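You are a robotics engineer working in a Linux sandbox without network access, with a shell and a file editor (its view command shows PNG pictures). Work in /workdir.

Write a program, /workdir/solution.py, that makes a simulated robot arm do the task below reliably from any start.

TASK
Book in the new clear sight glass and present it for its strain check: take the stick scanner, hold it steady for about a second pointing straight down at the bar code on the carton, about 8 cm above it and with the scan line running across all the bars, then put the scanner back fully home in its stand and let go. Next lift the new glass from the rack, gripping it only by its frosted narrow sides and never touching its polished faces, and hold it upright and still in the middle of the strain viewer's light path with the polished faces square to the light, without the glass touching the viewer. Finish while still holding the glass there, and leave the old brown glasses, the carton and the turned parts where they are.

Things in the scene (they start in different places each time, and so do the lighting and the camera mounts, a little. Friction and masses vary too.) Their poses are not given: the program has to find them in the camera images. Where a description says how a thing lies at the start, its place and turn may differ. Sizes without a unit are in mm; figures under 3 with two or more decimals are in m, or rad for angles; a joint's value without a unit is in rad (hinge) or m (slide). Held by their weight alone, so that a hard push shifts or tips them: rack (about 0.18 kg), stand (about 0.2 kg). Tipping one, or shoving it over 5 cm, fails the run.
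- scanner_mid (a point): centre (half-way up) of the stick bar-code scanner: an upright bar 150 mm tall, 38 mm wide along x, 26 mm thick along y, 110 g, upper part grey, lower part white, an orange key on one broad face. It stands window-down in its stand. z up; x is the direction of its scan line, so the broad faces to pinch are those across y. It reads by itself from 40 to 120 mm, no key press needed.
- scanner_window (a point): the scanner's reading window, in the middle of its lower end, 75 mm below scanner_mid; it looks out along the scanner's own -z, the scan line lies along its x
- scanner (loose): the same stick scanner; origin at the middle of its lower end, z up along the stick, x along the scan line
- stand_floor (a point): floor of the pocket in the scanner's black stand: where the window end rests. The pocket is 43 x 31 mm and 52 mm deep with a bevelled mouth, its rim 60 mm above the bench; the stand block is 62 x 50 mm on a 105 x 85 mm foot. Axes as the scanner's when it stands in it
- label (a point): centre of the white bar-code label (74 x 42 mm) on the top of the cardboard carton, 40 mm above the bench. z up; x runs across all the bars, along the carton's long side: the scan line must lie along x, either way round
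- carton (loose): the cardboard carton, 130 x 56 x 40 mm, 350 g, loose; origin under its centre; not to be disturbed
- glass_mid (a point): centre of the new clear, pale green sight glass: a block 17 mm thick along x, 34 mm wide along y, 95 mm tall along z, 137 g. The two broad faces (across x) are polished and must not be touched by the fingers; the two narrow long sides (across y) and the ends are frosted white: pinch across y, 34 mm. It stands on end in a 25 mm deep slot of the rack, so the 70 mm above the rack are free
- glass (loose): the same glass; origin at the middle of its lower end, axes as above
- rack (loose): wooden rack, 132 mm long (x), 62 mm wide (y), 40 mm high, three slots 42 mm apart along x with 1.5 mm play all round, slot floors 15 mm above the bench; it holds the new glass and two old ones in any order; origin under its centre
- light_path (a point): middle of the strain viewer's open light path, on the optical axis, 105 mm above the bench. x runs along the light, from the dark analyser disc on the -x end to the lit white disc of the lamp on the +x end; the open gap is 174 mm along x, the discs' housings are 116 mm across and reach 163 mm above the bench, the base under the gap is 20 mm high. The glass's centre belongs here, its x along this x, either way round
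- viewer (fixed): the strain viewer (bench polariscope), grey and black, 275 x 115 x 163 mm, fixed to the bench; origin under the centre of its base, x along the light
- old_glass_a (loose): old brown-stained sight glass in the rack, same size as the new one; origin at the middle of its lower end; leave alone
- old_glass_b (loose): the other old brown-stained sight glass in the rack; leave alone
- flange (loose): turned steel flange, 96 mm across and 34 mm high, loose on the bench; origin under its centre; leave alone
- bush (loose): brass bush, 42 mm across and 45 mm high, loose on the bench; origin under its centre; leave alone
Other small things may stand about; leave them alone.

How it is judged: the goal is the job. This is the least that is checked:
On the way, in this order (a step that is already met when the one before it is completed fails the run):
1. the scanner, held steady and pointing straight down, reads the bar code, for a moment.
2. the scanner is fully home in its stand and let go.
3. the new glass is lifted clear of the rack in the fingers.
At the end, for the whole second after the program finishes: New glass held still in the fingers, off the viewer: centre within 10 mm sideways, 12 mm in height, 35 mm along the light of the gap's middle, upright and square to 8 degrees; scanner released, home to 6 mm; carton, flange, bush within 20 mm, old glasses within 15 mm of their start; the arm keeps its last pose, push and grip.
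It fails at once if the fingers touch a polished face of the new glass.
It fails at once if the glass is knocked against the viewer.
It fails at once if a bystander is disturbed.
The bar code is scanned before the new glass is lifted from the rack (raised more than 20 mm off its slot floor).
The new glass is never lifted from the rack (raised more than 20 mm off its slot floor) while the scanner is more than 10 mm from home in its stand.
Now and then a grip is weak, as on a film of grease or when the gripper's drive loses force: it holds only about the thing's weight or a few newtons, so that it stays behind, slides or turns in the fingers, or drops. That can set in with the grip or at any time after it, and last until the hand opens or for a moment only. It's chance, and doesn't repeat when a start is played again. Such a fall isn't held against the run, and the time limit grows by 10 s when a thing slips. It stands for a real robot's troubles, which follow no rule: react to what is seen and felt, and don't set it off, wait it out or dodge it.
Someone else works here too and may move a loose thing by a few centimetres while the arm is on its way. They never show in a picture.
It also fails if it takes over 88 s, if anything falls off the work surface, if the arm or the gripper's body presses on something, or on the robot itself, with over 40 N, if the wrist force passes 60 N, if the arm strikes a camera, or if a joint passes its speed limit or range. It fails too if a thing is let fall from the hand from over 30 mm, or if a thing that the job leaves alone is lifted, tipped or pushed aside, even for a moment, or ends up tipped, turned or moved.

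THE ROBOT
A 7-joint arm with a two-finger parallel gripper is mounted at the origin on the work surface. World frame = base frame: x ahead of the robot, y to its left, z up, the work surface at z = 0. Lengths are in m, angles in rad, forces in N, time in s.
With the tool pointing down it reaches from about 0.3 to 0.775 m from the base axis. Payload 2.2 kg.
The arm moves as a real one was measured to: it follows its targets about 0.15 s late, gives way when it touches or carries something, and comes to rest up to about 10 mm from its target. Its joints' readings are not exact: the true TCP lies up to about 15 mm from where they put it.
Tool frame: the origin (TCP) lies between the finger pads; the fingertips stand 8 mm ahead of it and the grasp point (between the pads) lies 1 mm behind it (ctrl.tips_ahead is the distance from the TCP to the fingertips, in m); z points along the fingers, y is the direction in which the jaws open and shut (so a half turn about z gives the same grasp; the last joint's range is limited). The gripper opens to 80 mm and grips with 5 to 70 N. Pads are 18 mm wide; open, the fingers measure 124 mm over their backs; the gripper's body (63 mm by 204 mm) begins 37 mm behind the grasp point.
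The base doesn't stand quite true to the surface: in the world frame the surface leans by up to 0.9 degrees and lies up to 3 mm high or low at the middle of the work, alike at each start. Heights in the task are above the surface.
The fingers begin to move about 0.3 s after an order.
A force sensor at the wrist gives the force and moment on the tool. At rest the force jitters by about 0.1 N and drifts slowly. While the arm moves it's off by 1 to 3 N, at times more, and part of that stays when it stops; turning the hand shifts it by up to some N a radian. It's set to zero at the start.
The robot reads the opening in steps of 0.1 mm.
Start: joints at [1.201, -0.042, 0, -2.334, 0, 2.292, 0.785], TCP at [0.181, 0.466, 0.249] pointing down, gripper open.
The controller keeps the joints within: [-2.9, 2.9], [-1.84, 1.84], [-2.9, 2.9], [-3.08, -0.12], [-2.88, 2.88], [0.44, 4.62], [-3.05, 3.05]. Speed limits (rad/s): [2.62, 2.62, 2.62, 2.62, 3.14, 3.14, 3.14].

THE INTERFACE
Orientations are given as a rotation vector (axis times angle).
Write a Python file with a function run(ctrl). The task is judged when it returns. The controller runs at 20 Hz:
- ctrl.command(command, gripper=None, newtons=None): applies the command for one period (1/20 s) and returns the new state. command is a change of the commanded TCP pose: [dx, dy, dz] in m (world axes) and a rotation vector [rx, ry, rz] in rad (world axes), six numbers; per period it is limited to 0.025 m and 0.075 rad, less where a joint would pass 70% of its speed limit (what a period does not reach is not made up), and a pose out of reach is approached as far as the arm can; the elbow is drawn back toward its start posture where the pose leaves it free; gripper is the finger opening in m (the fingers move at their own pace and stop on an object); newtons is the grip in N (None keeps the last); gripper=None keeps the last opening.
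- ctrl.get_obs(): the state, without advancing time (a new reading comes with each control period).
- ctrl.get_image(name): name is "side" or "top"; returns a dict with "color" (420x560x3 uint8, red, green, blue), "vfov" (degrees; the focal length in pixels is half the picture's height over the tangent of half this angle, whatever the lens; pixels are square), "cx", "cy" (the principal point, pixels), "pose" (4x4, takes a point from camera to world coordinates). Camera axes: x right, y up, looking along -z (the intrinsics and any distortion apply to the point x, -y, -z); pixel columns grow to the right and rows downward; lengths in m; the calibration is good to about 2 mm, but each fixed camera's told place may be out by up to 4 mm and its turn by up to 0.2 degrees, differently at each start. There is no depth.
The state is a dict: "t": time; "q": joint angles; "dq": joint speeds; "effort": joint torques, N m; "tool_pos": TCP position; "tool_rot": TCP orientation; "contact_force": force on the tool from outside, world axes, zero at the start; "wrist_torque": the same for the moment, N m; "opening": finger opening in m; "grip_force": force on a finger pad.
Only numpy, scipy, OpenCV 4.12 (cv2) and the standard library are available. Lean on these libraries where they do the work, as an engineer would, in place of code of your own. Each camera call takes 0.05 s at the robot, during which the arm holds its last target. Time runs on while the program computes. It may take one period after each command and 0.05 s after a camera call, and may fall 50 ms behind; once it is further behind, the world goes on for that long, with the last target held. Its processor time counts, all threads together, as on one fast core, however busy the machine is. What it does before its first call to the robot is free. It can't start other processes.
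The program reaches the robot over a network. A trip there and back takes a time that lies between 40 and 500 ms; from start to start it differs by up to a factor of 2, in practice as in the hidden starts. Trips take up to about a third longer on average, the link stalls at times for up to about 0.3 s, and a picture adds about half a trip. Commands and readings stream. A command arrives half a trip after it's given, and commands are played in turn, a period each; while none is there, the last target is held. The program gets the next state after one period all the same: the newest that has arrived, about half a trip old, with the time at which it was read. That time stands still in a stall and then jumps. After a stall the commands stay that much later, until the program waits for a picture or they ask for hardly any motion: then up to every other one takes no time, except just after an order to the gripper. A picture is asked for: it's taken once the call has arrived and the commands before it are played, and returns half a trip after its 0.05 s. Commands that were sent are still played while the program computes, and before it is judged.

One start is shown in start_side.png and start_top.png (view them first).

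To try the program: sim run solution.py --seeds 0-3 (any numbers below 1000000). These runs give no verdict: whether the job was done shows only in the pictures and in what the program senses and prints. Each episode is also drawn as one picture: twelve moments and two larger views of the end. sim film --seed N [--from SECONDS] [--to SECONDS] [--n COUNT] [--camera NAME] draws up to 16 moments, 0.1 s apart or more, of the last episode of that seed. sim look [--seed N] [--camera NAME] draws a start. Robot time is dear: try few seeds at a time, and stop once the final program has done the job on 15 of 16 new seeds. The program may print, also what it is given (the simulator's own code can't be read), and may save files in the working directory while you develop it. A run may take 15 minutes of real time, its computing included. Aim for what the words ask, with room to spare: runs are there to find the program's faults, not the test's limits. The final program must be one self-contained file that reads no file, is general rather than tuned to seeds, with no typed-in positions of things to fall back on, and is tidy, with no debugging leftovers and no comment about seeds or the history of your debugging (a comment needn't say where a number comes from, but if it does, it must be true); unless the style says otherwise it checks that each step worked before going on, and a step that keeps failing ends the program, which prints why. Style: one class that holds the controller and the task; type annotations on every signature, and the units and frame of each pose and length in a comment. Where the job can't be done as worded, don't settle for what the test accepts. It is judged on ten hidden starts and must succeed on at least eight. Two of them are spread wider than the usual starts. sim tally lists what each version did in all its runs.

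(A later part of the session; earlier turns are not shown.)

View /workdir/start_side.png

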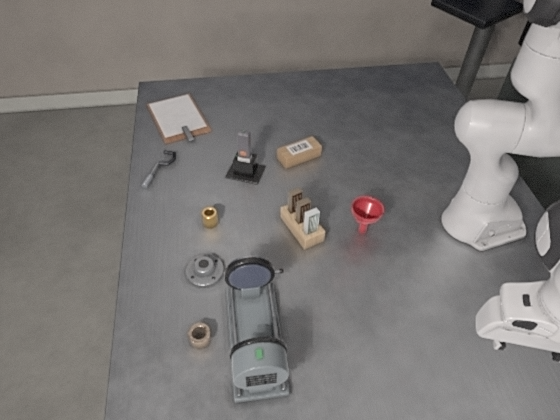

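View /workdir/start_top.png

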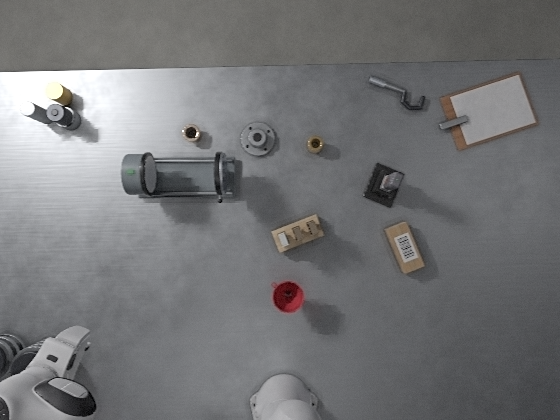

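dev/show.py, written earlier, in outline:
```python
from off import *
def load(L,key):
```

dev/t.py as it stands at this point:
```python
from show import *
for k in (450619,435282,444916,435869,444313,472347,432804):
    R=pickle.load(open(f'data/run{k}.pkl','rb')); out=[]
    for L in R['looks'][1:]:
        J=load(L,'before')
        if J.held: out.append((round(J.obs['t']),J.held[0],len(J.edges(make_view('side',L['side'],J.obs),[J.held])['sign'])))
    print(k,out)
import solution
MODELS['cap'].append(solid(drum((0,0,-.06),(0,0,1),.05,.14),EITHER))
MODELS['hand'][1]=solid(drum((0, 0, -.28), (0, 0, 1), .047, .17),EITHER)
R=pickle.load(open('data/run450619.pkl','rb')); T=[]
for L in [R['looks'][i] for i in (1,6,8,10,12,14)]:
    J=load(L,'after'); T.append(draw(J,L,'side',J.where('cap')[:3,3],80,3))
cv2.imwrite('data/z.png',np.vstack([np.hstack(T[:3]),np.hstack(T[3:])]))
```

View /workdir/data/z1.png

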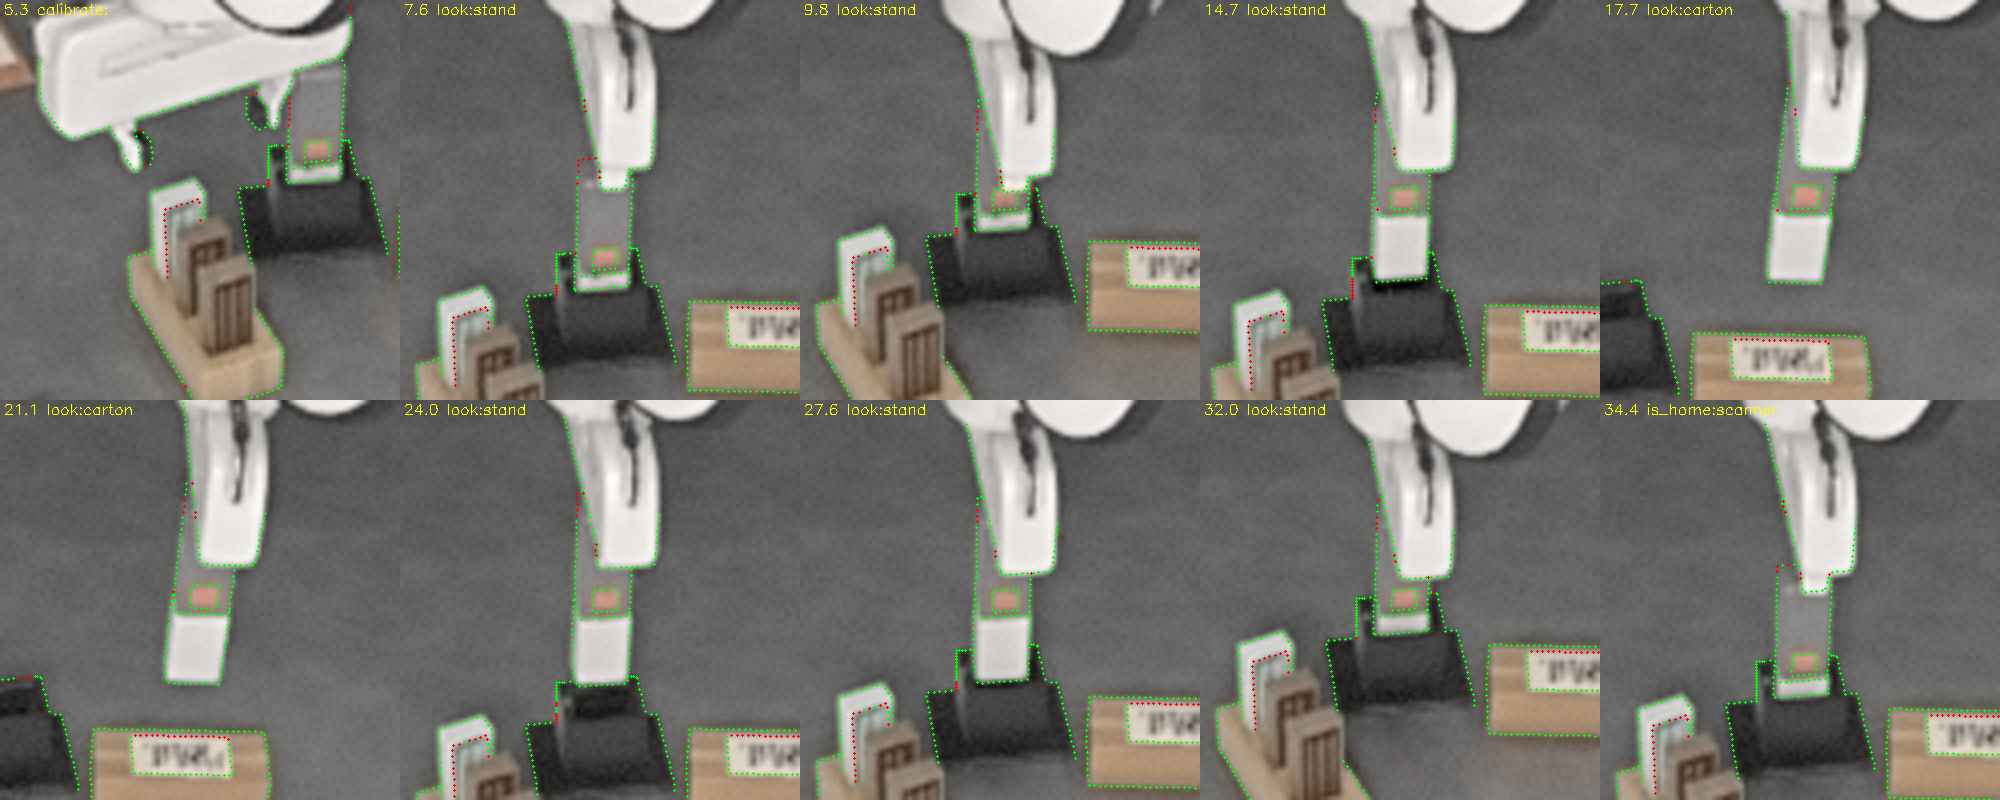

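```bash
cd /workdir && export OMP_NUM_THREADS=1; cat > dev/bias.py <<'E'
from show import *
import os
T=[]
for f in sorted(glob.glob('data/run*.pkl'),key=os.path.getmtime):
    R=pickle.load(open(f,'rb')); Ls=R['looks']
    if Ls[-1]['phase']!='look:viewer': continue
    L=[L for L in Ls if L['phase']=='look:stand' and L['before']['held']][-1]; K=load(L,'after')
    st=K.where('stand'); bel=(K.where('scanner')@pose((0,0,.03)))[:3,3]-(st@pose((0,0,.038)))[:3,3]
    def meas(L):
        J=load(L,'after'); V=J.pictures(); s0=J.where('stand')
        J.restart('stand',J.state[PART['stand']].copy(),[.003,.003,.03]); J.restart('scanner',0,[.003,.003,.0003,.1*DEG,.1*DEG,2*DEG])
        J.refine([(v,['stand','scanner'],0) for v in V],rounds=6)
        return J,(J.where('scanner')[:3,3]-(J.where('stand')@pose((0,0,.008)))[:3,3])[:2]*1e3,(J.where('stand')[:2,3]-s0[:2,3])*1e3
    J0,m0,d0=meas(Ls[0]); J,m,d=meas(Ls[-1])
    # stand shift in the top picture, same camera state
    Jt=load(Ls[0],'after'); Jt.state=J.state.copy(); Jt.covariance=J.covariance.copy(); Jt.restart('stand',J.state[PART['stand']].copy(),[.003,.003,.03]); Jt.restart('scanner',0,[.003,.003,.0003,.1*DEG,.1*DEG,2*DEG]); Jt.refine([(v,['stand','scanner'],0) for v in Jt.pictures()],rounds=6)
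    print(f[8:14],'yaw',round(np.arctan2(st[1,0],st[0,0])/DEG)%180,'believed',bel[:2]*1e3,'seen',m,'start',m0,'stand est err',d,'stand shift',(J.where('stand')[:2,3]-Jt.where('stand')[:2,3])*1e3,'joints',J.state[PART['joints']]/DEG, sum(L['phase']=='look:stand' and L['before']['held'] is not None for L in Ls))
    T.append(np.vstack([draw(Jt,Ls[0],'top',st[:3,3]+[0,0,.05],32,5),draw(J,Ls[-1],'top',st[:3,3]+[0,0,.05],32,5)]))
cv2.imwrite('data/z.png',np.vstack([np.hstack(T[-6:]),np.hstack(T[:6])]))
E
python3 dev/bias.py
```

View /workdir/data/z.png

```text
444313 yaw 177 believed [2.1 0.8] seen [3.2 0.4] start [0.9 1.9] stand est err [-0.6 -0.5] stand shift [ 0.2 -0.1] joints [ 0.2  0.4  0.  -0.4  0.8  0.2 -0. ] 2
435869 yaw 175 believed [1.6 0.1] seen [-0.9 -0.5] start [-1.5  2. ] stand est err [0.  0.2] stand shift [0.1 0.3] joints [ 0.1  0.5  0.1 -0.3  0.6  0.1  0.1] 2
472347 yaw 21 believed [ 2.8 -0.1] seen [0.2 0.6] start [-0.  -0.3] stand est err [ 0.5 -0.1] stand shift [ 2.  -0.1] joints [-0.   0.3  0.4 -0.4  0.6 -0.1  0.1] 2
432804 yaw 171 believed [1.3 0.9] seen [0.3 4.8] start [-1.5  1.1] stand est err [-0.2 -0. ] stand shift [ 1.7 -0.3] joints [ 0.4  0.4  0.  -0.3  0.7  0.   0.2] 2
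435282 yaw 22 believed [ 0.7 -3.6] seen [-0.2 -0.2] start [-1.   3.7] stand est err [ 0.1 -0.2] stand shift [-0.1 -0.1] joints [-0.1  0.5  0.5 -0.3  0.5  0.1 -0.1] 4
444916 yaw 138 believed [-0.2 -0.8] seen [-0.2  7.3] start [-0.6  7.2] stand est err [-0.2 -0.3] stand shift [-0.1  0.4] joints [ 0.2  0.2  0.2 -0.4  0.7 -0.   0.1] 4
445034 yaw 11 believed [ 0.7 -0.6] seen [0.8 0.8] start [-0.   0.7] stand est err [-0.1 -0.1] stand shift [0.  0.1] joints [ 0.4  0.3  0.  -0.3  0.8 -0.  -0.2] 3
459938 yaw 25 believed [ 1.  -0.2] seen [0.7 0.5] start [-0.6  0.6] stand est err [-0.  0.] stand shift [ 0.2 -0. ] joints [ 0.3  0.4  0.  -0.3  0.8 -0.1 -0.1] 3
449338 yaw 16 believed [ 0.6 -4.1] seen [ 0.5 -0.7] start [0.7 0.6] stand est err [-0.   0.2] stand shift [-0.1  0.7] joints [ 0.   0.4  0.3 -0.4  0.5  0.1  0.1] 4
465384 yaw 14 believed [ 0.  -4.2] seen [-0.4  0.1] start [-0.6  0.5] stand est err [ 0.2 -0.5] stand shift [ 0.7 -0. ] joints [ 0.1  0.4  0.1 -0.4  0.6  0.  -0.1] 4
446634 yaw 172 believed [1.4 0.6] seen [ 0.9 -0.8] start [-1.  -0.5] stand est err [ 0.1 -0.5] stand shift [ 0.5 -0.1] joints [ 0.2  0.3  0.1 -0.3  0.7 -0.  -0.1] 3
461492 yaw 0 believed [-0.4 -4.1] seen [-0.2  2.9] start [0.1 5.9] stand est err [ 0.3 -0.4] stand shift [ 0.4 -1.1] joints [ 0.   0.4  0.3 -0.3  0.6 -0.  -0. ] 4
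```

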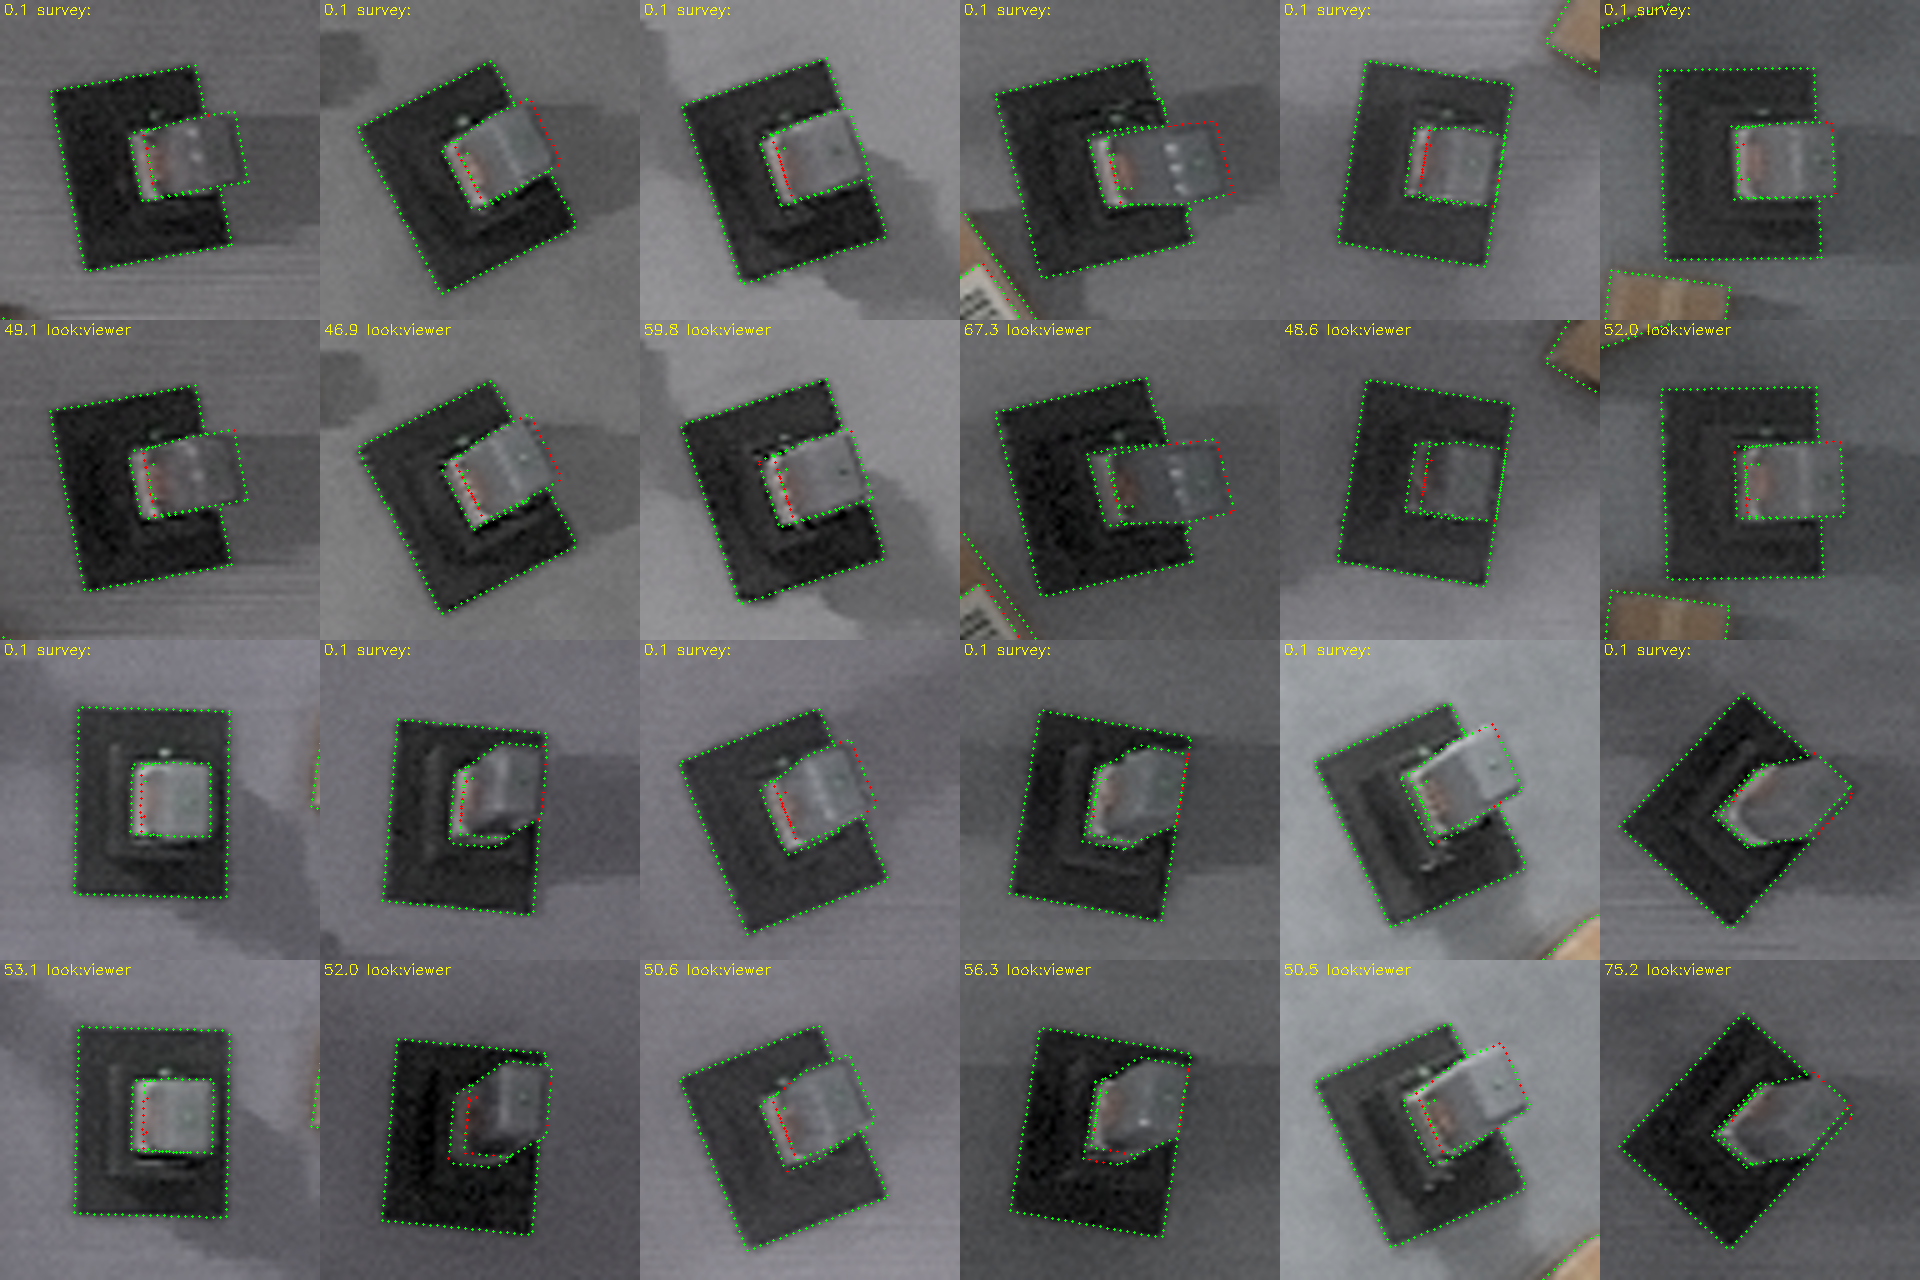

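```bash
cd /workdir && export OMP_NUM_THREADS=1; cat > dev/bias.py <<'E'
from show import *
import os
def reg(a,b,mask):
    w=np.eye(2,3,dtype=np.float32); ys,xs=np.nonzero(mask); best=None
    G=grid(3,.1); A=a[ys,xs]; A=(A-A.mean())/A.std()
    B=cv2.remap(b,np.float32(xs[None]+G[:,:1]),np.float32(ys[None]+G[:,1:]),cv2.INTER_CUBIC); B=(B-B.mean(1,keepdims=True))/B.std(1,keepdims=True)
    c=(B*A).mean(1); return G[c.argmax()],c.max()
for f in sorted(glob.glob('data/run*.pkl'),key=os.path.getmtime):
    R=pickle.load(open(f,'rb')); Ls=R['looks']
    if Ls[-1]['phase']!='look:viewer': continue
    L=[L for L in Ls if L['phase']=='look:stand' and L['before']['held']][-1]; K=load(L,'after')
    st=K.where('stand'); bel=(K.where('scanner')@pose((0,0,.05)))[:3,3]-(st@pose((0,0,.058)))[:3,3]
    J=load(Ls[0],'after'); out={}
    for ci,cam in enumerate(('top','side')):
        v=J.pictures()[ci]; C=J.camera(v,J.state)
        def hull(name,b):
            return cv2.fillConvexPoly(np.zeros((420,560),np.uint8),cv2.convexHull(project(v,C,apply(J.where(name),b)).round().astype(np.int32)),1)
        sc=cv2.dilate(hull('scanner',box((.038,.026,.098),.052)),np.ones((3,3))); sd=cv2.dilate(hull('stand',box((.105,.085,.004))),np.ones((5,5)))&(1-cv2.dilate(sc,np.ones((5,5))))
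        c=J.where('scanner')[:3,3]+[0,0,.06]; M=np.array([project(v,C,c+d)-project(v,C,c) for d in np.eye(3)[:2]*.001]).T
        res=[]
        for L2 in Ls[-4:]:
            b=make_view(cam,L2[cam],J.obs)['channels'][0]; a=v['channels'][0]
            (s1,c1),(s2,c2)=reg(a,b,sc),reg(a,b,sd); res.append((c1+c2,np.linalg.solve(M,s1),np.linalg.solve(M,s2),c1,c2))
        out[cam]=max(res,key=lambda r:r[0])
    print(f[8:14],'believed',bel[:2]*1e3,*(f'| {c} scanner {o[1]} stand {o[2]} {o[3]:.2f} {o[4]:.2f}' for c,o in out.items()),'bias',np.mean([o[1] for o in out.values()],0)-bel[:2]*1e3)
E
python3 dev/bias.py
```

```text
444313 believed [1.9 0.8] | top scanner [ 2.1 -0.9] stand [ 0.3 -0. ] 0.95 0.99 | side scanner [ 2.2 -0.4] stand [  0.1 -12. ] 0.98 -0.13 bias [ 0.3 -1.4]
435869 believed [1.5 0. ] | top scanner [ 0.6 -1.1] stand [-0. -0.] 0.95 1.00 | side scanner [ 1.3 -1.5] stand [5.9 0.1] 0.95 0.70 bias [-0.5 -1.3]
472347 believed [ 2.3 -0.1] | top scanner [2.4 0.5] stand [2.7 0.3] 0.91 0.98 | side scanner [2.9 0. ] stand [2.3 0.5] 0.92 0.97 bias [0.4 0.4]
432804 believed [1.1 0.7] | top scanner [ 3.2 -0.5] stand [0.3 0. ] 0.92 0.94 | side scanner [ 4.3 -1.3] stand [-0.  0.] 0.95 0.94 bias [ 2.7 -1.6]
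435282 believed [ 0.7 -3.5] | top scanner [-0.3 -1.1] stand [-0. -0.] 0.97 1.00 | side scanner [ 0.2 -1. ] stand [-0.  0.] 0.99 1.00 bias [-0.7  2.5]
444916 believed [-0.2 -0.6] | top scanner [0.3 1.1] stand [-0. -0.] 0.90 0.99 | side scanner [ 0.6 -0.1] stand [-1.7  1.2] 0.96 0.96 bias [0.6 1.2]
445034 believed [ 0.7 -0.5] | top scanner [ 1.1 -0. ] stand [-0.6  0.8] 0.96 0.99 | side scanner [ 0.9 -0.1] stand [-0.5  1.4] 0.98 0.98 bias [0.3 0.5]
459938 believed [ 0.9 -0.3] | top scanner [ 1.3 -0. ] stand [0.  0.3] 0.95 0.99 | side scanner [ 1.4 -0.2] stand [-0.2  0.5] 0.96 0.99 bias [0.5 0.1]
449338 believed [ 0.6 -4.1] | top scanner [-0.5 -0.5] stand [-0.3  0.5] 0.96 0.99 | side scanner [-0.3  0.1] stand [-0.2  0.9] 0.96 0.99 bias [-1.   3.9]
465384 believed [-0.  -4.2] | top scanner [ 1.3 -0.5] stand [-0. -0.] 0.79 0.96 | side scanner [ 2.7 -1.4] stand [-0.9  0.6] 0.84 0.97 bias [2.  3.3]
446634 believed [1.2 0.5] | top scanner [1.6 0.6] stand [ 2.4 -0.3] 0.82 0.94 | side scanner [1.8 0.4] stand [2.5 0.7] 0.57 0.93 bias [ 0.5 -0. ]
461492 believed [-0.3 -4.1] | top scanner [-0.3 -3.9] stand [-0.3 -0.5] 0.94 0.97 | side scanner [-0.2 -3.2] stand [ 0.5 -1. ] 0.99 0.99 bias [0.1 0.5]
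```

```bash
cd /workdir && export OMP_NUM_THREADS=1; cat > dev/t.py <<'E'
from show import *
np.set_printoptions(precision=2)
for k in (444313,432804,435282,449338,465384,461492,459938):
    R=pickle.load(open(f'data/run{k}.pkl','rb')); Ls=R['looks']; print(k)
    F=load([L for L in Ls if L['phase']=='look:stand'][-1],'after')
    for L in Ls:
        if L['phase'] not in('look:stand','is_home:scanner'): continue
        J=load(L,'after'); own=(J.tcp()@pose((0,0,.125)))[:3,3]-J.where('stand')[:3,3]
        pl=difference(J.where('hand'),J.tcp())[:3]*1e3
        J.state[:PART['play'].start]=F.state[:PART['play'].start]; J.state[PART['play']]=0; J.state[PART['stand']]=F.state[PART['stand']]
        fin=(J.tcp()@pose((0,0,.125)))[:3,3]-J.where('stand')[:3,3]
        top,side=J.pictures(); o=[]
        for v,w in ((top,['cap']),(side,['cap']),(side,['hand']),(side,['scanner'])):
            m=match(v,J.edges(v,w),1); d=((m['seen']-m['pixel'])*m['normal']).sum(1); W=m['weight'][:,None]*m['normal']
            o.append(np.linalg.solve(W.T@m['normal']+1e-3*np.eye(2),W.T@d))
        print(f"  {J.obs['t']:.0f} {L['phase'][:4]} held {J.held is not None:d} q",(J.obs['q']/DEG)[[0,2,4]].round(0),'own',own*1e3,'final',fin*1e3,'px',*o)
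E
python3 dev/t.py
```

```text
444313
  8 look held 0 q [  2. -18.  -0.] own [ 0.64  2.21 64.81] final [ 0.07  3.72 65.03] px [0.18 0.05] [0.49 0.45] [-0.07 -0.15] [ 0.41 -0.11]
  11 look held 0 q [-8. -8.  2.] own [1.67 0.18 8.23] final [1.21 1.   8.29] px [ 0.05 -0.07] [0.32 0.36] [ 0.14 -0.11] [0.01 0.06]
  18 look held 1 q [-14.  -2.  -2.] own [ -3.67  -2.9  137.14] final [ -3.81  -1.2  137.01] px [ 0.32 -0.2 ] [0.44 0.46] [-0.23 -0.29] [ 0.03 -0.77]
  28 look held 1 q [-23.   7.  -1.] own [ 2.    0.84 80.84] final [ 1.93  1.29 80.95] px [ 0.15 -0.26] [0.45 0.27] [-0.08 -0.28] [ 0.1  -0.83]
  34 look held 0 q [-18.   2.  -1.] own [-0.61 -1.55 71.45] final [-0.61 -1.55 71.45] px [ 0.18 -0.01] [0.44 0.45] [-0.14 -0.08] [-0.32 -0.04]
432804
  9 look held 0 q [ -7. -19.  11.] own [ 2.23  3.96 64.78] final [-0.27  4.31 64.26] px [-0.66 -0.22] [ 0.08 -0.04] [0.05 0.04] [ 1.19 -0.12]
  12 look held 0 q [-18.  -8.   5.] own [ 0.25 -1.32  6.28] final [-2.14 -1.11  5.86] px [-0.16 -0.03] [ 0.13 -0.06] [0.03 0.17] [ 1.1  -0.07]
Traceback (most recent call last):
  File "/workdir/dev/t.py", line 14, in <module>
    m=match(v,J.edges(v,w),1); d=((m['seen']-m['pixel'])*m['normal']).sum(1); W=m['weight'][:,None]*m['normal']
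  File "/workdir/solution.py", line 312, in match
    step, strength = contrast(view, edges, shift + offsets[:, None, None] * edges["normal"])
                     ~~~~~~~~^^^^^^^^^^^^^^^^^^^^^^^^^^^^^^^^^^^^^^^^^^^^^^^^^^^^^^^^^^^^^^^
  File "/workdir/solution.py", line 294, in contrast
    step = read(view, channel, edges["pixel"] - across, shifts) - read(view, channel, edges["pixel"] + across, shifts)
           ~~~~^^^^^^^^^^^^^^^^^^^^^^^^^^^^^^^^^^^^^^^^^^^^^^^^
  File "/workdir/solution.py", line 236, in read
    return cv2.remap(channels.reshape(-1, channels.shape[2]), column, row, cv2.INTER_LINEAR,
           ~~~~~~~~~^^^^^^^^^^^^^^^^^^^^^^^^^^^^^^^^^^^^^^^^^^^^^^^^^^^^^^^^^^^^^^^^^^^^^^^^
cv2.error: OpenCV(4.12.0) /io/opencv/modules/imgproc/src/imgwarp.cpp:1703: error: (-215:Assertion failed) !_map1.empty() in function 'remap'
```

```bash
cd /workdir && export OMP_NUM_THREADS=1; sed -i 's/^            m=match(v,J.edges/            if not len(J.edges(v,w)["sign"]): continue\n            m=match(v,J.edges/' dev/t.py; python3 dev/t.py
```

```text
444313
  8 look held 0 q [  2. -18.  -0.] own [ 0.64  2.21 64.81] final [ 0.07  3.72 65.03] px [0.18 0.05] [0.49 0.45] [-0.07 -0.15] [ 0.41 -0.11]
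  11 look held 0 q [-8. -8.  2.] own [1.67 0.18 8.23] final [1.21 1.   8.29] px [ 0.05 -0.07] [0.32 0.36] [ 0.14 -0.11] [0.01 0.06]
  18 look held 1 q [-14.  -2.  -2.] own [ -3.67  -2.9  137.14] final [ -3.81  -1.2  137.01] px [ 0.32 -0.2 ] [0.44 0.46] [-0.23 -0.29] [ 0.03 -0.77]
  28 look held 1 q [-23.   7.  -1.] own [ 2.    0.84 80.84] final [ 1.93  1.29 80.95] px [ 0.15 -0.26] [0.45 0.27] [-0.08 -0.28] [ 0.1  -0.83]
  34 look held 0 q [-18.   2.  -1.] own [-0.61 -1.55 71.45] final [-0.61 -1.55 71.45] px [ 0.18 -0.01] [0.44 0.45] [-0.14 -0.08] [-0.32 -0.04]
432804
  9 look held 0 q [ -7. -19.  11.] own [ 2.23  3.96 64.78] final [-0.27  4.31 64.26] px [-0.66 -0.22] [ 0.08 -0.04] [0.05 0.04] [ 1.19 -0.12]
  12 look held 0 q [-18.  -8.   5.] own [ 0.25 -1.32  6.28] final [-2.14 -1.11  5.86] px [-0.16 -0.03] [ 0.13 -0.06] [0.03 0.17] [ 1.1  -0.07]
  19 look held 1 q [-23.  -2.   1.] own [ -5.31   1.93 132.5 ] final [ -5.75   2.28 132.31] px [0.44 0.13] [0.09 0.36] [ 0.12 -0.41]
  29 look held 1 q [-27.   2.  -1.] own [ 1.23  1.2  77.29] final [ 0.96  1.24 77.27] px [0.3  0.05] [ 0.39 -0.01] [0.16 0.01] [ 0.33 -0.84]
  36 look held 0 q [-25.   0.  -1.] own [ 0.89 -1.09 68.12] final [ 0.89 -1.09 68.12] px [0.09 0.03] [ 0.11 -0.01] [ 0.12 -0.12] [ 0.21 -0.1 ]
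435282
  7 look held 0 q [-11. -18.  11.] own [ 0.04  1.92 59.43] final [ 0.2   3.84 61.12] px [1.41 0.36] [0.48 0.12] [-0.11  0.37] [-0.08  0.23]
  8 look held 0 q [-17. -10.   7.] own [ 0.34  2.93 12.19] final [ 0.3  3.3 12.6] px [-0.95 -0.04] [ 0.63 -0.06] [0.04 0.18] [-0.01 -0.11]
  14 look held 1 q [-23.  -3.   1.] own [-1.1   1.05 68.81] final [-1.23  1.51 68.92] px [-0.1  -0.17] [ 0.6  -0.08] [0.06 0.25] [-0.1  -0.02]
  22 look held 1 q [-25.  -0.  -1.] own [ 3.2   1.48 91.41] final [ 3.23  1.81 91.55] px [-0.83  0.52] [ 1.08 -0.69] [-0.   -0.29] [ 0.05 -0.05]
  26 look held 1 q [-25.  -0.  -1.] own [ 0.26  0.9  63.2 ] final [ 0.18  1.33 63.29] px [-0.12 -0.16] [ 0.74 -0.07] [0.04 0.25] [0.   0.08]
  30 look held 1 q [-25.  -1.  -1.] own [ 1.24 -3.08 11.48] final [ 1.24 -3.08 11.48] px [-0.35 -0.09] [ 0.81 -0.04] [-0.01  0.13] [0.08 0.08]
  32 is_h held 0 q [-25.  -1.  -1.] own [ 1.65 -3.27 67.84] final [ 1.75 -3.74 67.75] px [ 0.78 -1.05] [0.67 1.01] [0.33 1.06] [-0.15 -0.07]
449338
  7 look held 0 q [ -5. -18.   7.] own [ 3.09  5.26 64.71] final [ 2.54  3.2  63.82] px [-0.05  0.21] [ 0.08 -0.25] [-0.31 -0.25] [-0.1   0.02]
  9 look held 0 q [-13. -10.   5.] own [ 0.38 -0.77  6.26] final [ 0.28 -2.09  5.74] px [0.   0.08] [ 0.3  -0.03] [ 0.01 -0.  ] [-0.01 -0.47]
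  15 is_h held 0 q [-20.  -3.   1.] own [-1.04  2.01 66.82] final [-1.33  0.96 66.35] px [ 0.65 -0.83] [0.62 0.86] [0.18 0.63] [-0.12  1.45]
  16 look held 0 q [-20.  -3.   0.] own [ 1.02  1.65 63.67] final [ 0.82  0.44 63.11] px [0.11 0.52] [ 0.01 -0.15] [-0.27 -0.14] [-0.18  1.6 ]
  18 look held 0 q [-20.  -2.  -0.] own [ 0.65 -0.64  8.1 ] final [ 0.65 -1.46  7.73] px [0.06 0.01] [0.2  0.04] [0.06 0.04] [-0.08  0.21]
  23 look held 1 q [-21.  -2.  -0.] own [-1.18  1.45 66.14] final [-1.2   0.5  65.81] px [ 0.09 -0.02] [ 0.14 -0.02] [-0.18 -0.02] [-0.04  0.19]
  33 look held 1 q [-28.   6.  -1.] own [ 3.02  2.07 86.21] final [ 3.09  1.94 86.2 ] px [0.41 0.11] [0.17 0.  ] [-0.2  -0.02] [-0.08  0.03]
  36 look held 1 q [-24.   2.  -2.] own [-0.04  1.33 59.29] final [ 0.01  1.27 59.28] px [ 0.12 -0.01] [0.09 0.04] [-0.21 -0.1 ] [-0.11 -0.02]
  40 look held 1 q [-24.   1.  -2.] own [ 0.6  -3.93  7.33] final [ 0.6  -3.93  7.33] px [0.05 0.04] [0.11 0.05] [-0.05 -0.07] [-0.14  0.21]
  43 is_h held 0 q [-23.   1.  -2.] own [-0.22 -4.4  64.95] final [-0.08 -4.91 64.91] px [ 0.86 -0.91] [0.57 0.6 ] [0.1  0.47] [-0.21  0.2 ]
465384
  7 look held 0 q [-20. -20.  12.] own [ 2.16  4.88 62.33] final [ 1.07  3.55 61.83] px [ 0.31 -0.02] [-0.37  0.07] [ 0.01 -0.1 ]
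  9 look held 0 q [-28. -12.   8.] own [ 0.18 -1.21  9.37] final [-0.3  -1.93  9.28] px [-0.32  0.01] [-0.11  0.07] [-0.03  0.04] [-0.12 -0.37]
  16 is_h held 0 q [-37.  -2.   1.] own [ 2.07 -0.29 63.23] final [ 1.08 -0.38 63.17] px [ 1.11 -0.47] [0.13 0.65] [0.22 1.18]
  17 look held 0 q [-37.  -2.   1.] own [-0.25  1.38 64.97] final [-0.97  1.29 65.31] px [0.24 0.06] [-0.12  0.19] [0.04 1.19]
  19 look held 0 q [-37.  -2.   1.] own [-0.5  -0.4   8.49] final [-0.98 -0.7   8.7 ] px [0.08 0.04] [ 0.3  -0.18] [0.02 0.06] [-0.14  0.25]
  23 look held 1 q [-37.  -2.   1.] own [-1.03  1.36 66.15] final [-1.49  1.07 66.39] px [ 0.03 -0.  ] [-0.11 -0.01] [0.14 0.09]
  31 look held 1 q [-39.  -0.  -0.] own [-0.56  0.2  86.5 ] final [-0.94  0.38 86.63] px [-0.65  0.1 ] [-0.06 -0.1 ] [0.03 0.15]
  34 look held 1 q [-39.  -0.   0.] own [ 1.08 -0.13 61.1 ] final [ 0.96  0.14 61.23] px [-0.13  0.18] [-0.14 -0.15] [-0.    0.04]
  38 look held 1 q [-39.   0.   0.] own [ 0.15 -3.92  8.38] final [ 0.15 -3.92  8.38] px [0.01 0.05] [ 0.16 -0.21] [ 0.04 -0.13] [-0.08  0.16]
  40 is_h held 0 q [-39.   0.   0.] own [ 0.42 -3.94 65.59] final [ 0.73 -4.31 65.57] px [ 1.39 -0.44] [0.18 0.73] [-0.05 -0.38]
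461492
  8 look held 0 q [-24.  -9.   4.] own [ 2.9   5.13 64.45] final [ 2.71  4.83 64.95] px [-0.07 -0.08] [0.31 0.01] [-0.02 -0.06] [-0.13  0.05]
  10 look held 0 q [-28.  -5.   2.] own [-0.01 -0.22  7.52] final [-0.   -0.41  7.87] px [-0.02 -0.03] [0.36 0.06] [0.08 0.07] [-0.07  0.01]
  15 look held 1 q [-31.  -2.  -0.] own [-1.62  0.76 67.37] final [-1.54  0.77 67.77] px [0.14 0.01] [0.26 0.01] [-0.05  0.05] [0.02 0.12]
  24 look held 1 q [-34.   0.   0.] own [ 1.61  0.76 86.01] final [ 1.52  0.84 85.97] px [-0.45  0.05] [ 0.6  -0.27] [ 0.02 -0.16] [0.03 0.03]
  28 look held 1 q [-33.   0.  -1.] own [ 1.18  2.61 59.88] final [ 1.06  2.81 59.87] px [ 0.12 -0.05] [0.36 0.02] [-0.02  0.08] [ 0.01 -0.02]
  32 look held 1 q [-33.  -0.  -1.] own [ 0.19 -3.97  7.96] final [ 0.19 -3.97  7.96] px [0.04 0.02] [0.35 0.03] [ 0.05 -0.02] [0.15 0.1 ]
  34 is_h held 0 q [-33.  -0.  -1.] own [ 0.   -4.16 64.28] final [-0.03 -5.26 64.3 ] px [ 0.89 -0.64] [0.79 0.86] [0.28 0.81] [-0.05 -0.57]
459938
  7 look held 0 q [ -6. -18.  11.] own [ 2.19  2.38 64.06] final [ 1.55  2.07 61.84] px [-0.64 -0.11] [0.64 0.04] [-0.33 -0.35] [0.16 0.23]
  9 look held 0 q [-12. -10.   7.] own [ 1.3  -1.07  8.29] final [ 1.1  -0.98  7.22] px [0.04 0.1 ] [0.18 0.31] [0.09 0.12] [0.02 0.12]
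  14 look held 1 q [-19.  -3.   1.] own [-1.47  0.47 66.68] final [-1.48  1.05 65.8 ] px [ 0.2 -0. ] [0.43 0.31] [-0.18 -0.15] [-0.1 -0.3]
  25 look held 1 q [-19.  -2.  -0.] own [-2.55 -1.54 80.65] final [-2.45 -1.52 80.65] px [ 0.11 -0.15] [0.53 0.34] [-0.18  0.04] [-0.07 -0.02]
  28 look held 1 q [-20.  -1.   0.] own [-0.06  0.1   4.77] final [-0.06  0.1   4.77] px [0.15 0.13] [ 0.16 -0.04] [0.04 0.  ] [-0.    0.01]
  31 is_h held 0 q [-20.  -1.   0.] own [-0.16  1.15 61.3 ] final [ 0.11  0.99 61.29] px [ 0.84 -0.59] [0.3  0.81] [0.01 0.34] [-0.07  0.15]
```

```bash
cd /workdir && export OMP_NUM_THREADS=1; cat > dev/t.py <<'E'
from show import *
import os
np.set_printoptions(precision=1)
fs=sorted(glob.glob('data/run*.pkl'),key=os.path.getmtime)[-9:]
for ph,sg in (('put_home:',-1),('take:scanner',1),('take:glass',1),('take:scanner',-1),('take:glass',-1)):
  print(ph,sg); A=[]
  for f in fs:
    if '450619' in f: continue
    S=pickle.load(open(f,'rb'))['steps']; gz=np.array([s[1][2,3] for s in S]); dz=np.diff(gz)*sg; i=1
    while i<len(dz):
        j=i
        while j<len(dz) and dz[j]>1e-6 and S[j][4]==ph: j+=1
        if j-i>=15 and .025<abs(gz[j]-gz[i])<.07 and np.linalg.norm(S[j][1][:2,3]-S[i][1][:2,3])<.004 and (sg<0 or S[i][0]['grip_force']>1):
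            row=[]
            for trav in (0,3,6,10,15,20,28):
                k=next((k for k in range(i,j+4) if (S[k][2][2,3]-S[i][2][2,3])*sg>=trav*1e-3),j)
                e=(S[k][2][:2,3]-S[k][1][:2,3])*1e3; r=S[k][1][:2,3]/np.linalg.norm(S[k][1][:2,3]); row.append((e@r,e@[-r[1],r[0]]))
            A.append(row); print('  ',f[8:14],np.array(row)[:,0],np.array(row)[:,1])
        i=j+1
  print('   mean  ',*np.mean(A,0).T)
E
python3 dev/t.py
```

```text
put_home: -1
   435282 [ 0.9 -1.5 -2.2 -2.4 -2.3 -2.2 -1.9] [-0.3 -0.2 -0.2 -0.   0.   0.1  0.2]
   444916 [ 0.5 -1.3 -1.7 -1.7 -1.7 -1.5 -1.3] [ 0.5 -0.3 -0.4 -0.5 -0.5 -0.5 -0.4]
   445034 [ 0.9 -1.  -1.5 -1.6 -1.6 -1.5 -1.2] [1.7 0.8 0.7 0.6 0.5 0.4 0.3]
   459938 [-0.  -0.2 -0.5 -0.7 -0.9 -0.9 -0.8] [ 0.1 -0.1 -0.1 -0.  -0.  -0.   0. ]
   449338 [-0.  -1.6 -2.  -2.1 -2.  -1.7 -1.2] [-0.2 -0.1 -0.   0.1  0.2  0.3  0.3]
   465384 [-0.  -1.5 -2.  -2.2 -2.1 -1.9 -1.4] [-0.6 -0.6 -0.6 -0.6 -0.6 -0.6 -0.6]
   446634 [ 0.8 -2.2 -2.8 -2.9 -2.7 -2.3 -1.7] [-0.1  0.   0.1  0.2  0.3  0.3  0.3]
   461492 [ 0.5 -2.4 -3.1 -3.1 -2.9 -2.5 -2. ] [0.9 0.7 0.6 0.6 0.5 0.4 0.4]
   mean   [ 0.4 -1.5 -1.9 -2.1 -2.  -1.8 -1.4] [0.3 0.  0.  0.  0.  0.  0. ]
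take:scanner 1
   435282 [1.1 2.  2.6 2.5 2.4 2.7 2.3] [-0.1  0.   0.1  0.2  0.3  0.4  0.2]
   444916 [-0.3  0.6  0.8  0.7  0.3  0.1 -0.5] [-0.   0.3  0.5  0.4  0.3  0.3  0.3]
   445034 [0.5 1.7 2.1 1.6 1.3 1.1 0.6] [0.1 0.2 0.3 0.4 0.5 0.5 0.4]
   459938 [-0.5  0.6  0.8  0.8  1.1  1.2  0.9] [0.1 0.3 0.4 0.5 0.5 0.4 0.3]
   449338 [ 0.5 -0.5 -0.2  0.5  0.9  1.1  0.9] [-0.1 -0.3 -0.2  0.2  0.5  0.3  0.2]
   465384 [0.1 1.1 2.  2.2 2.1 1.8 1.3] [-0.2  0.2  0.3  0.1 -0.  -0.   0.1]
   446634 [0.1 1.3 1.5 1.2 1.  0.9 0.5] [-0.1  0.2  0.4  0.5  0.6  0.5  0.4]
   461492 [0.4 1.4 1.6 1.3 1.4 1.6 1.2] [-0.2  0.3  0.4  0.4  0.5  0.5  0.3]
   mean   [0.2 1.  1.4 1.3 1.3 1.3 0.9] [-0.1  0.1  0.3  0.4  0.4  0.3  0.3]
take:glass 1
   435282 [-0.1 -0.5 -0.2  0.1  0.5  0.8  1.1] [-0.1 -0.1 -0.2 -0.2 -0.2 -0.2 -0.2]
   444916 [ 0.4 -1.7 -1.7 -1.4 -0.9 -0.5  0.2] [-0.1 -0.2 -0.2 -0.2 -0.1 -0.1 -0.1]
   445034 [ 0.2 -0.7 -0.7 -0.5 -0.1  0.4  0.7] [-0.3 -0.3 -0.3 -0.2 -0.2 -0.2 -0.2]
   459938 [ 0.1 -0.5 -0.4 -0.3 -0.1  0.3  0.7] [-0.2 -0.3 -0.3 -0.2 -0.2 -0.2 -0.2]
   449338 [ 0.8 -1.  -0.9 -0.7 -0.3  0.3  0.8] [-0.  -0.2 -0.2 -0.2 -0.1 -0.1 -0.1]
   465384 [ 0.5 -0.5 -0.3  0.1  0.5  1.   1.2] [-0.   0.  -0.  -0.1 -0.1 -0.2 -0.3]
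   446634 [ 0.2 -0.7 -0.6 -0.5 -0.3  0.3  0.7] [-0.1 -0.2 -0.3 -0.4 -0.6 -0.8 -1. ]
   461492 [ 0.1 -0.5 -0.3  0.1  0.6  1.3  1.6] [-0.2  0.5  0.5  0.3  0.1 -0.1 -0.2]
   mean   [ 0.3 -0.8 -0.6 -0.4 -0.   0.5  0.9] [-0.1 -0.1 -0.1 -0.1 -0.2 -0.3 -0.3]
take:scanner -1
   435282 [ 0.1  1.6  1.6  0.8 -1.1 -2.7 -3.7] [ 2.5  0.7 -0.2 -0.9 -0.6  0.8  1.7]
   444916 [-1.8 -1.1 -1.4 -1.7 -1.9 -2.  -2. ] [0.8 1.4 1.2 0.9 0.8 0.6 0.4]
   444916 [-0.1 -0.4 -1.  -1.3 -1.9 -2.1 -2.1] [0.8 1.3 1.5 1.3 0.8 0.6 0.2]
   445034 [-0.5  0.2 -0.4 -1.4 -1.8 -2.  -2.2] [ 2.1  0.8  0.  -0.6 -0.7 -0.7 -0.7]
   459938 [ 1.2 -2.  -2.5 -2.9 -3.3 -3.3 -3.1] [0.  0.8 0.7 0.5 0.3 0.2 0.2]
   449338 [ 0.4 -0.8 -1.8 -2.2 -2.5 -2.7 -2.7] [-0.5  1.   0.2  0.  -0.1 -0.2 -0.3]
   449338 [ 0.3 -2.1 -2.7 -3.2 -3.6 -3.6 -3.5] [ 0.2 -0.  -0.2 -0.2 -0.2 -0.3 -0.3]
   465384 [-0.9  0.9  0.8 -0.8 -2.1 -2.6 -3.1] [-1.1  2.6  0.9  0.2 -0.2 -0.3 -0.3]
   465384 [ 0.2 -0.4 -0.9 -1.6 -1.9 -2.2 -2.3] [ 0.6  0.3  0.  -0.1 -0.2 -0.2 -0.3]
   446634 [ 0.9 -1.2 -1.5 -1.9 -2.3 -2.4 -2.3] [-0.4 -0.8 -0.8 -0.8 -0.6 -0.5 -0.3]
   461492 [ 0.5 -1.7 -2.1 -2.5 -2.7 -2.9 -2.8] [ 2.3  0.  -0.2 -0.4 -0.5 -0.6 -0.6]
   mean   [ 0.  -0.6 -1.1 -1.7 -2.3 -2.6 -2.7] [ 0.7  0.7  0.3  0.  -0.1 -0.  -0. ]
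take:glass -1
   435282 [ 1.4 -0.6 -1.4 -1.8 -2.1 -2.5 -2.5] [-1.9 -0.7 -0.5 -0.3 -0.1  0.2  0.3]
   444916 [ 1.7  0.2  0.2 -0.2 -0.4 -0.6 -0.7] [-0.3 -1.6 -1.6 -1.3 -1.1 -0.9 -0.6]
   445034 [ 1.6 -1.6 -2.  -2.4 -2.7 -3.  -3.2] [-1.3 -0.7 -0.5 -0.3  0.2  1.4  1.8]
   459938 [ 1.6 -1.3 -2.2 -2.6 -2.9 -3.2 -3.3] [ 0.7 -0.1  0.5  1.1  1.6  2.1  2.2]
   449338 [ 1.7 -0.  -0.2 -0.5 -0.9 -1.  -1.1] [-1.  -2.  -1.8 -1.6 -1.2 -1.  -0.8]
   465384 [ 1.5  0.2 -0.1 -0.4 -0.6 -0.8 -1. ] [0.8 0.6 0.7 0.8 0.8 0.9 1.1]
   465384 [-1.1 -2.9 -3.4 -3.9 -4.1 -4.1 -4. ] [-0.2 -0.1 -0.1  0.1  0.2  0.2  0.3]
   446634 [ 0.6 -1.4 -2.4 -2.8 -3.1 -3.3 -3.2] [-0.8  1.1  1.7  1.7  1.6  1.2  1.1]
   461492 [ 1.5  0.3 -0.7 -1.1 -1.5 -1.7 -2.2] [-1.4 -1.9 -1.5 -1.2 -0.9 -0.6 -0.1]
   mean   [ 1.2 -0.8 -1.4 -1.7 -2.  -2.2 -2.4] [-0.6 -0.6 -0.4 -0.1  0.1  0.4  0.6]
```

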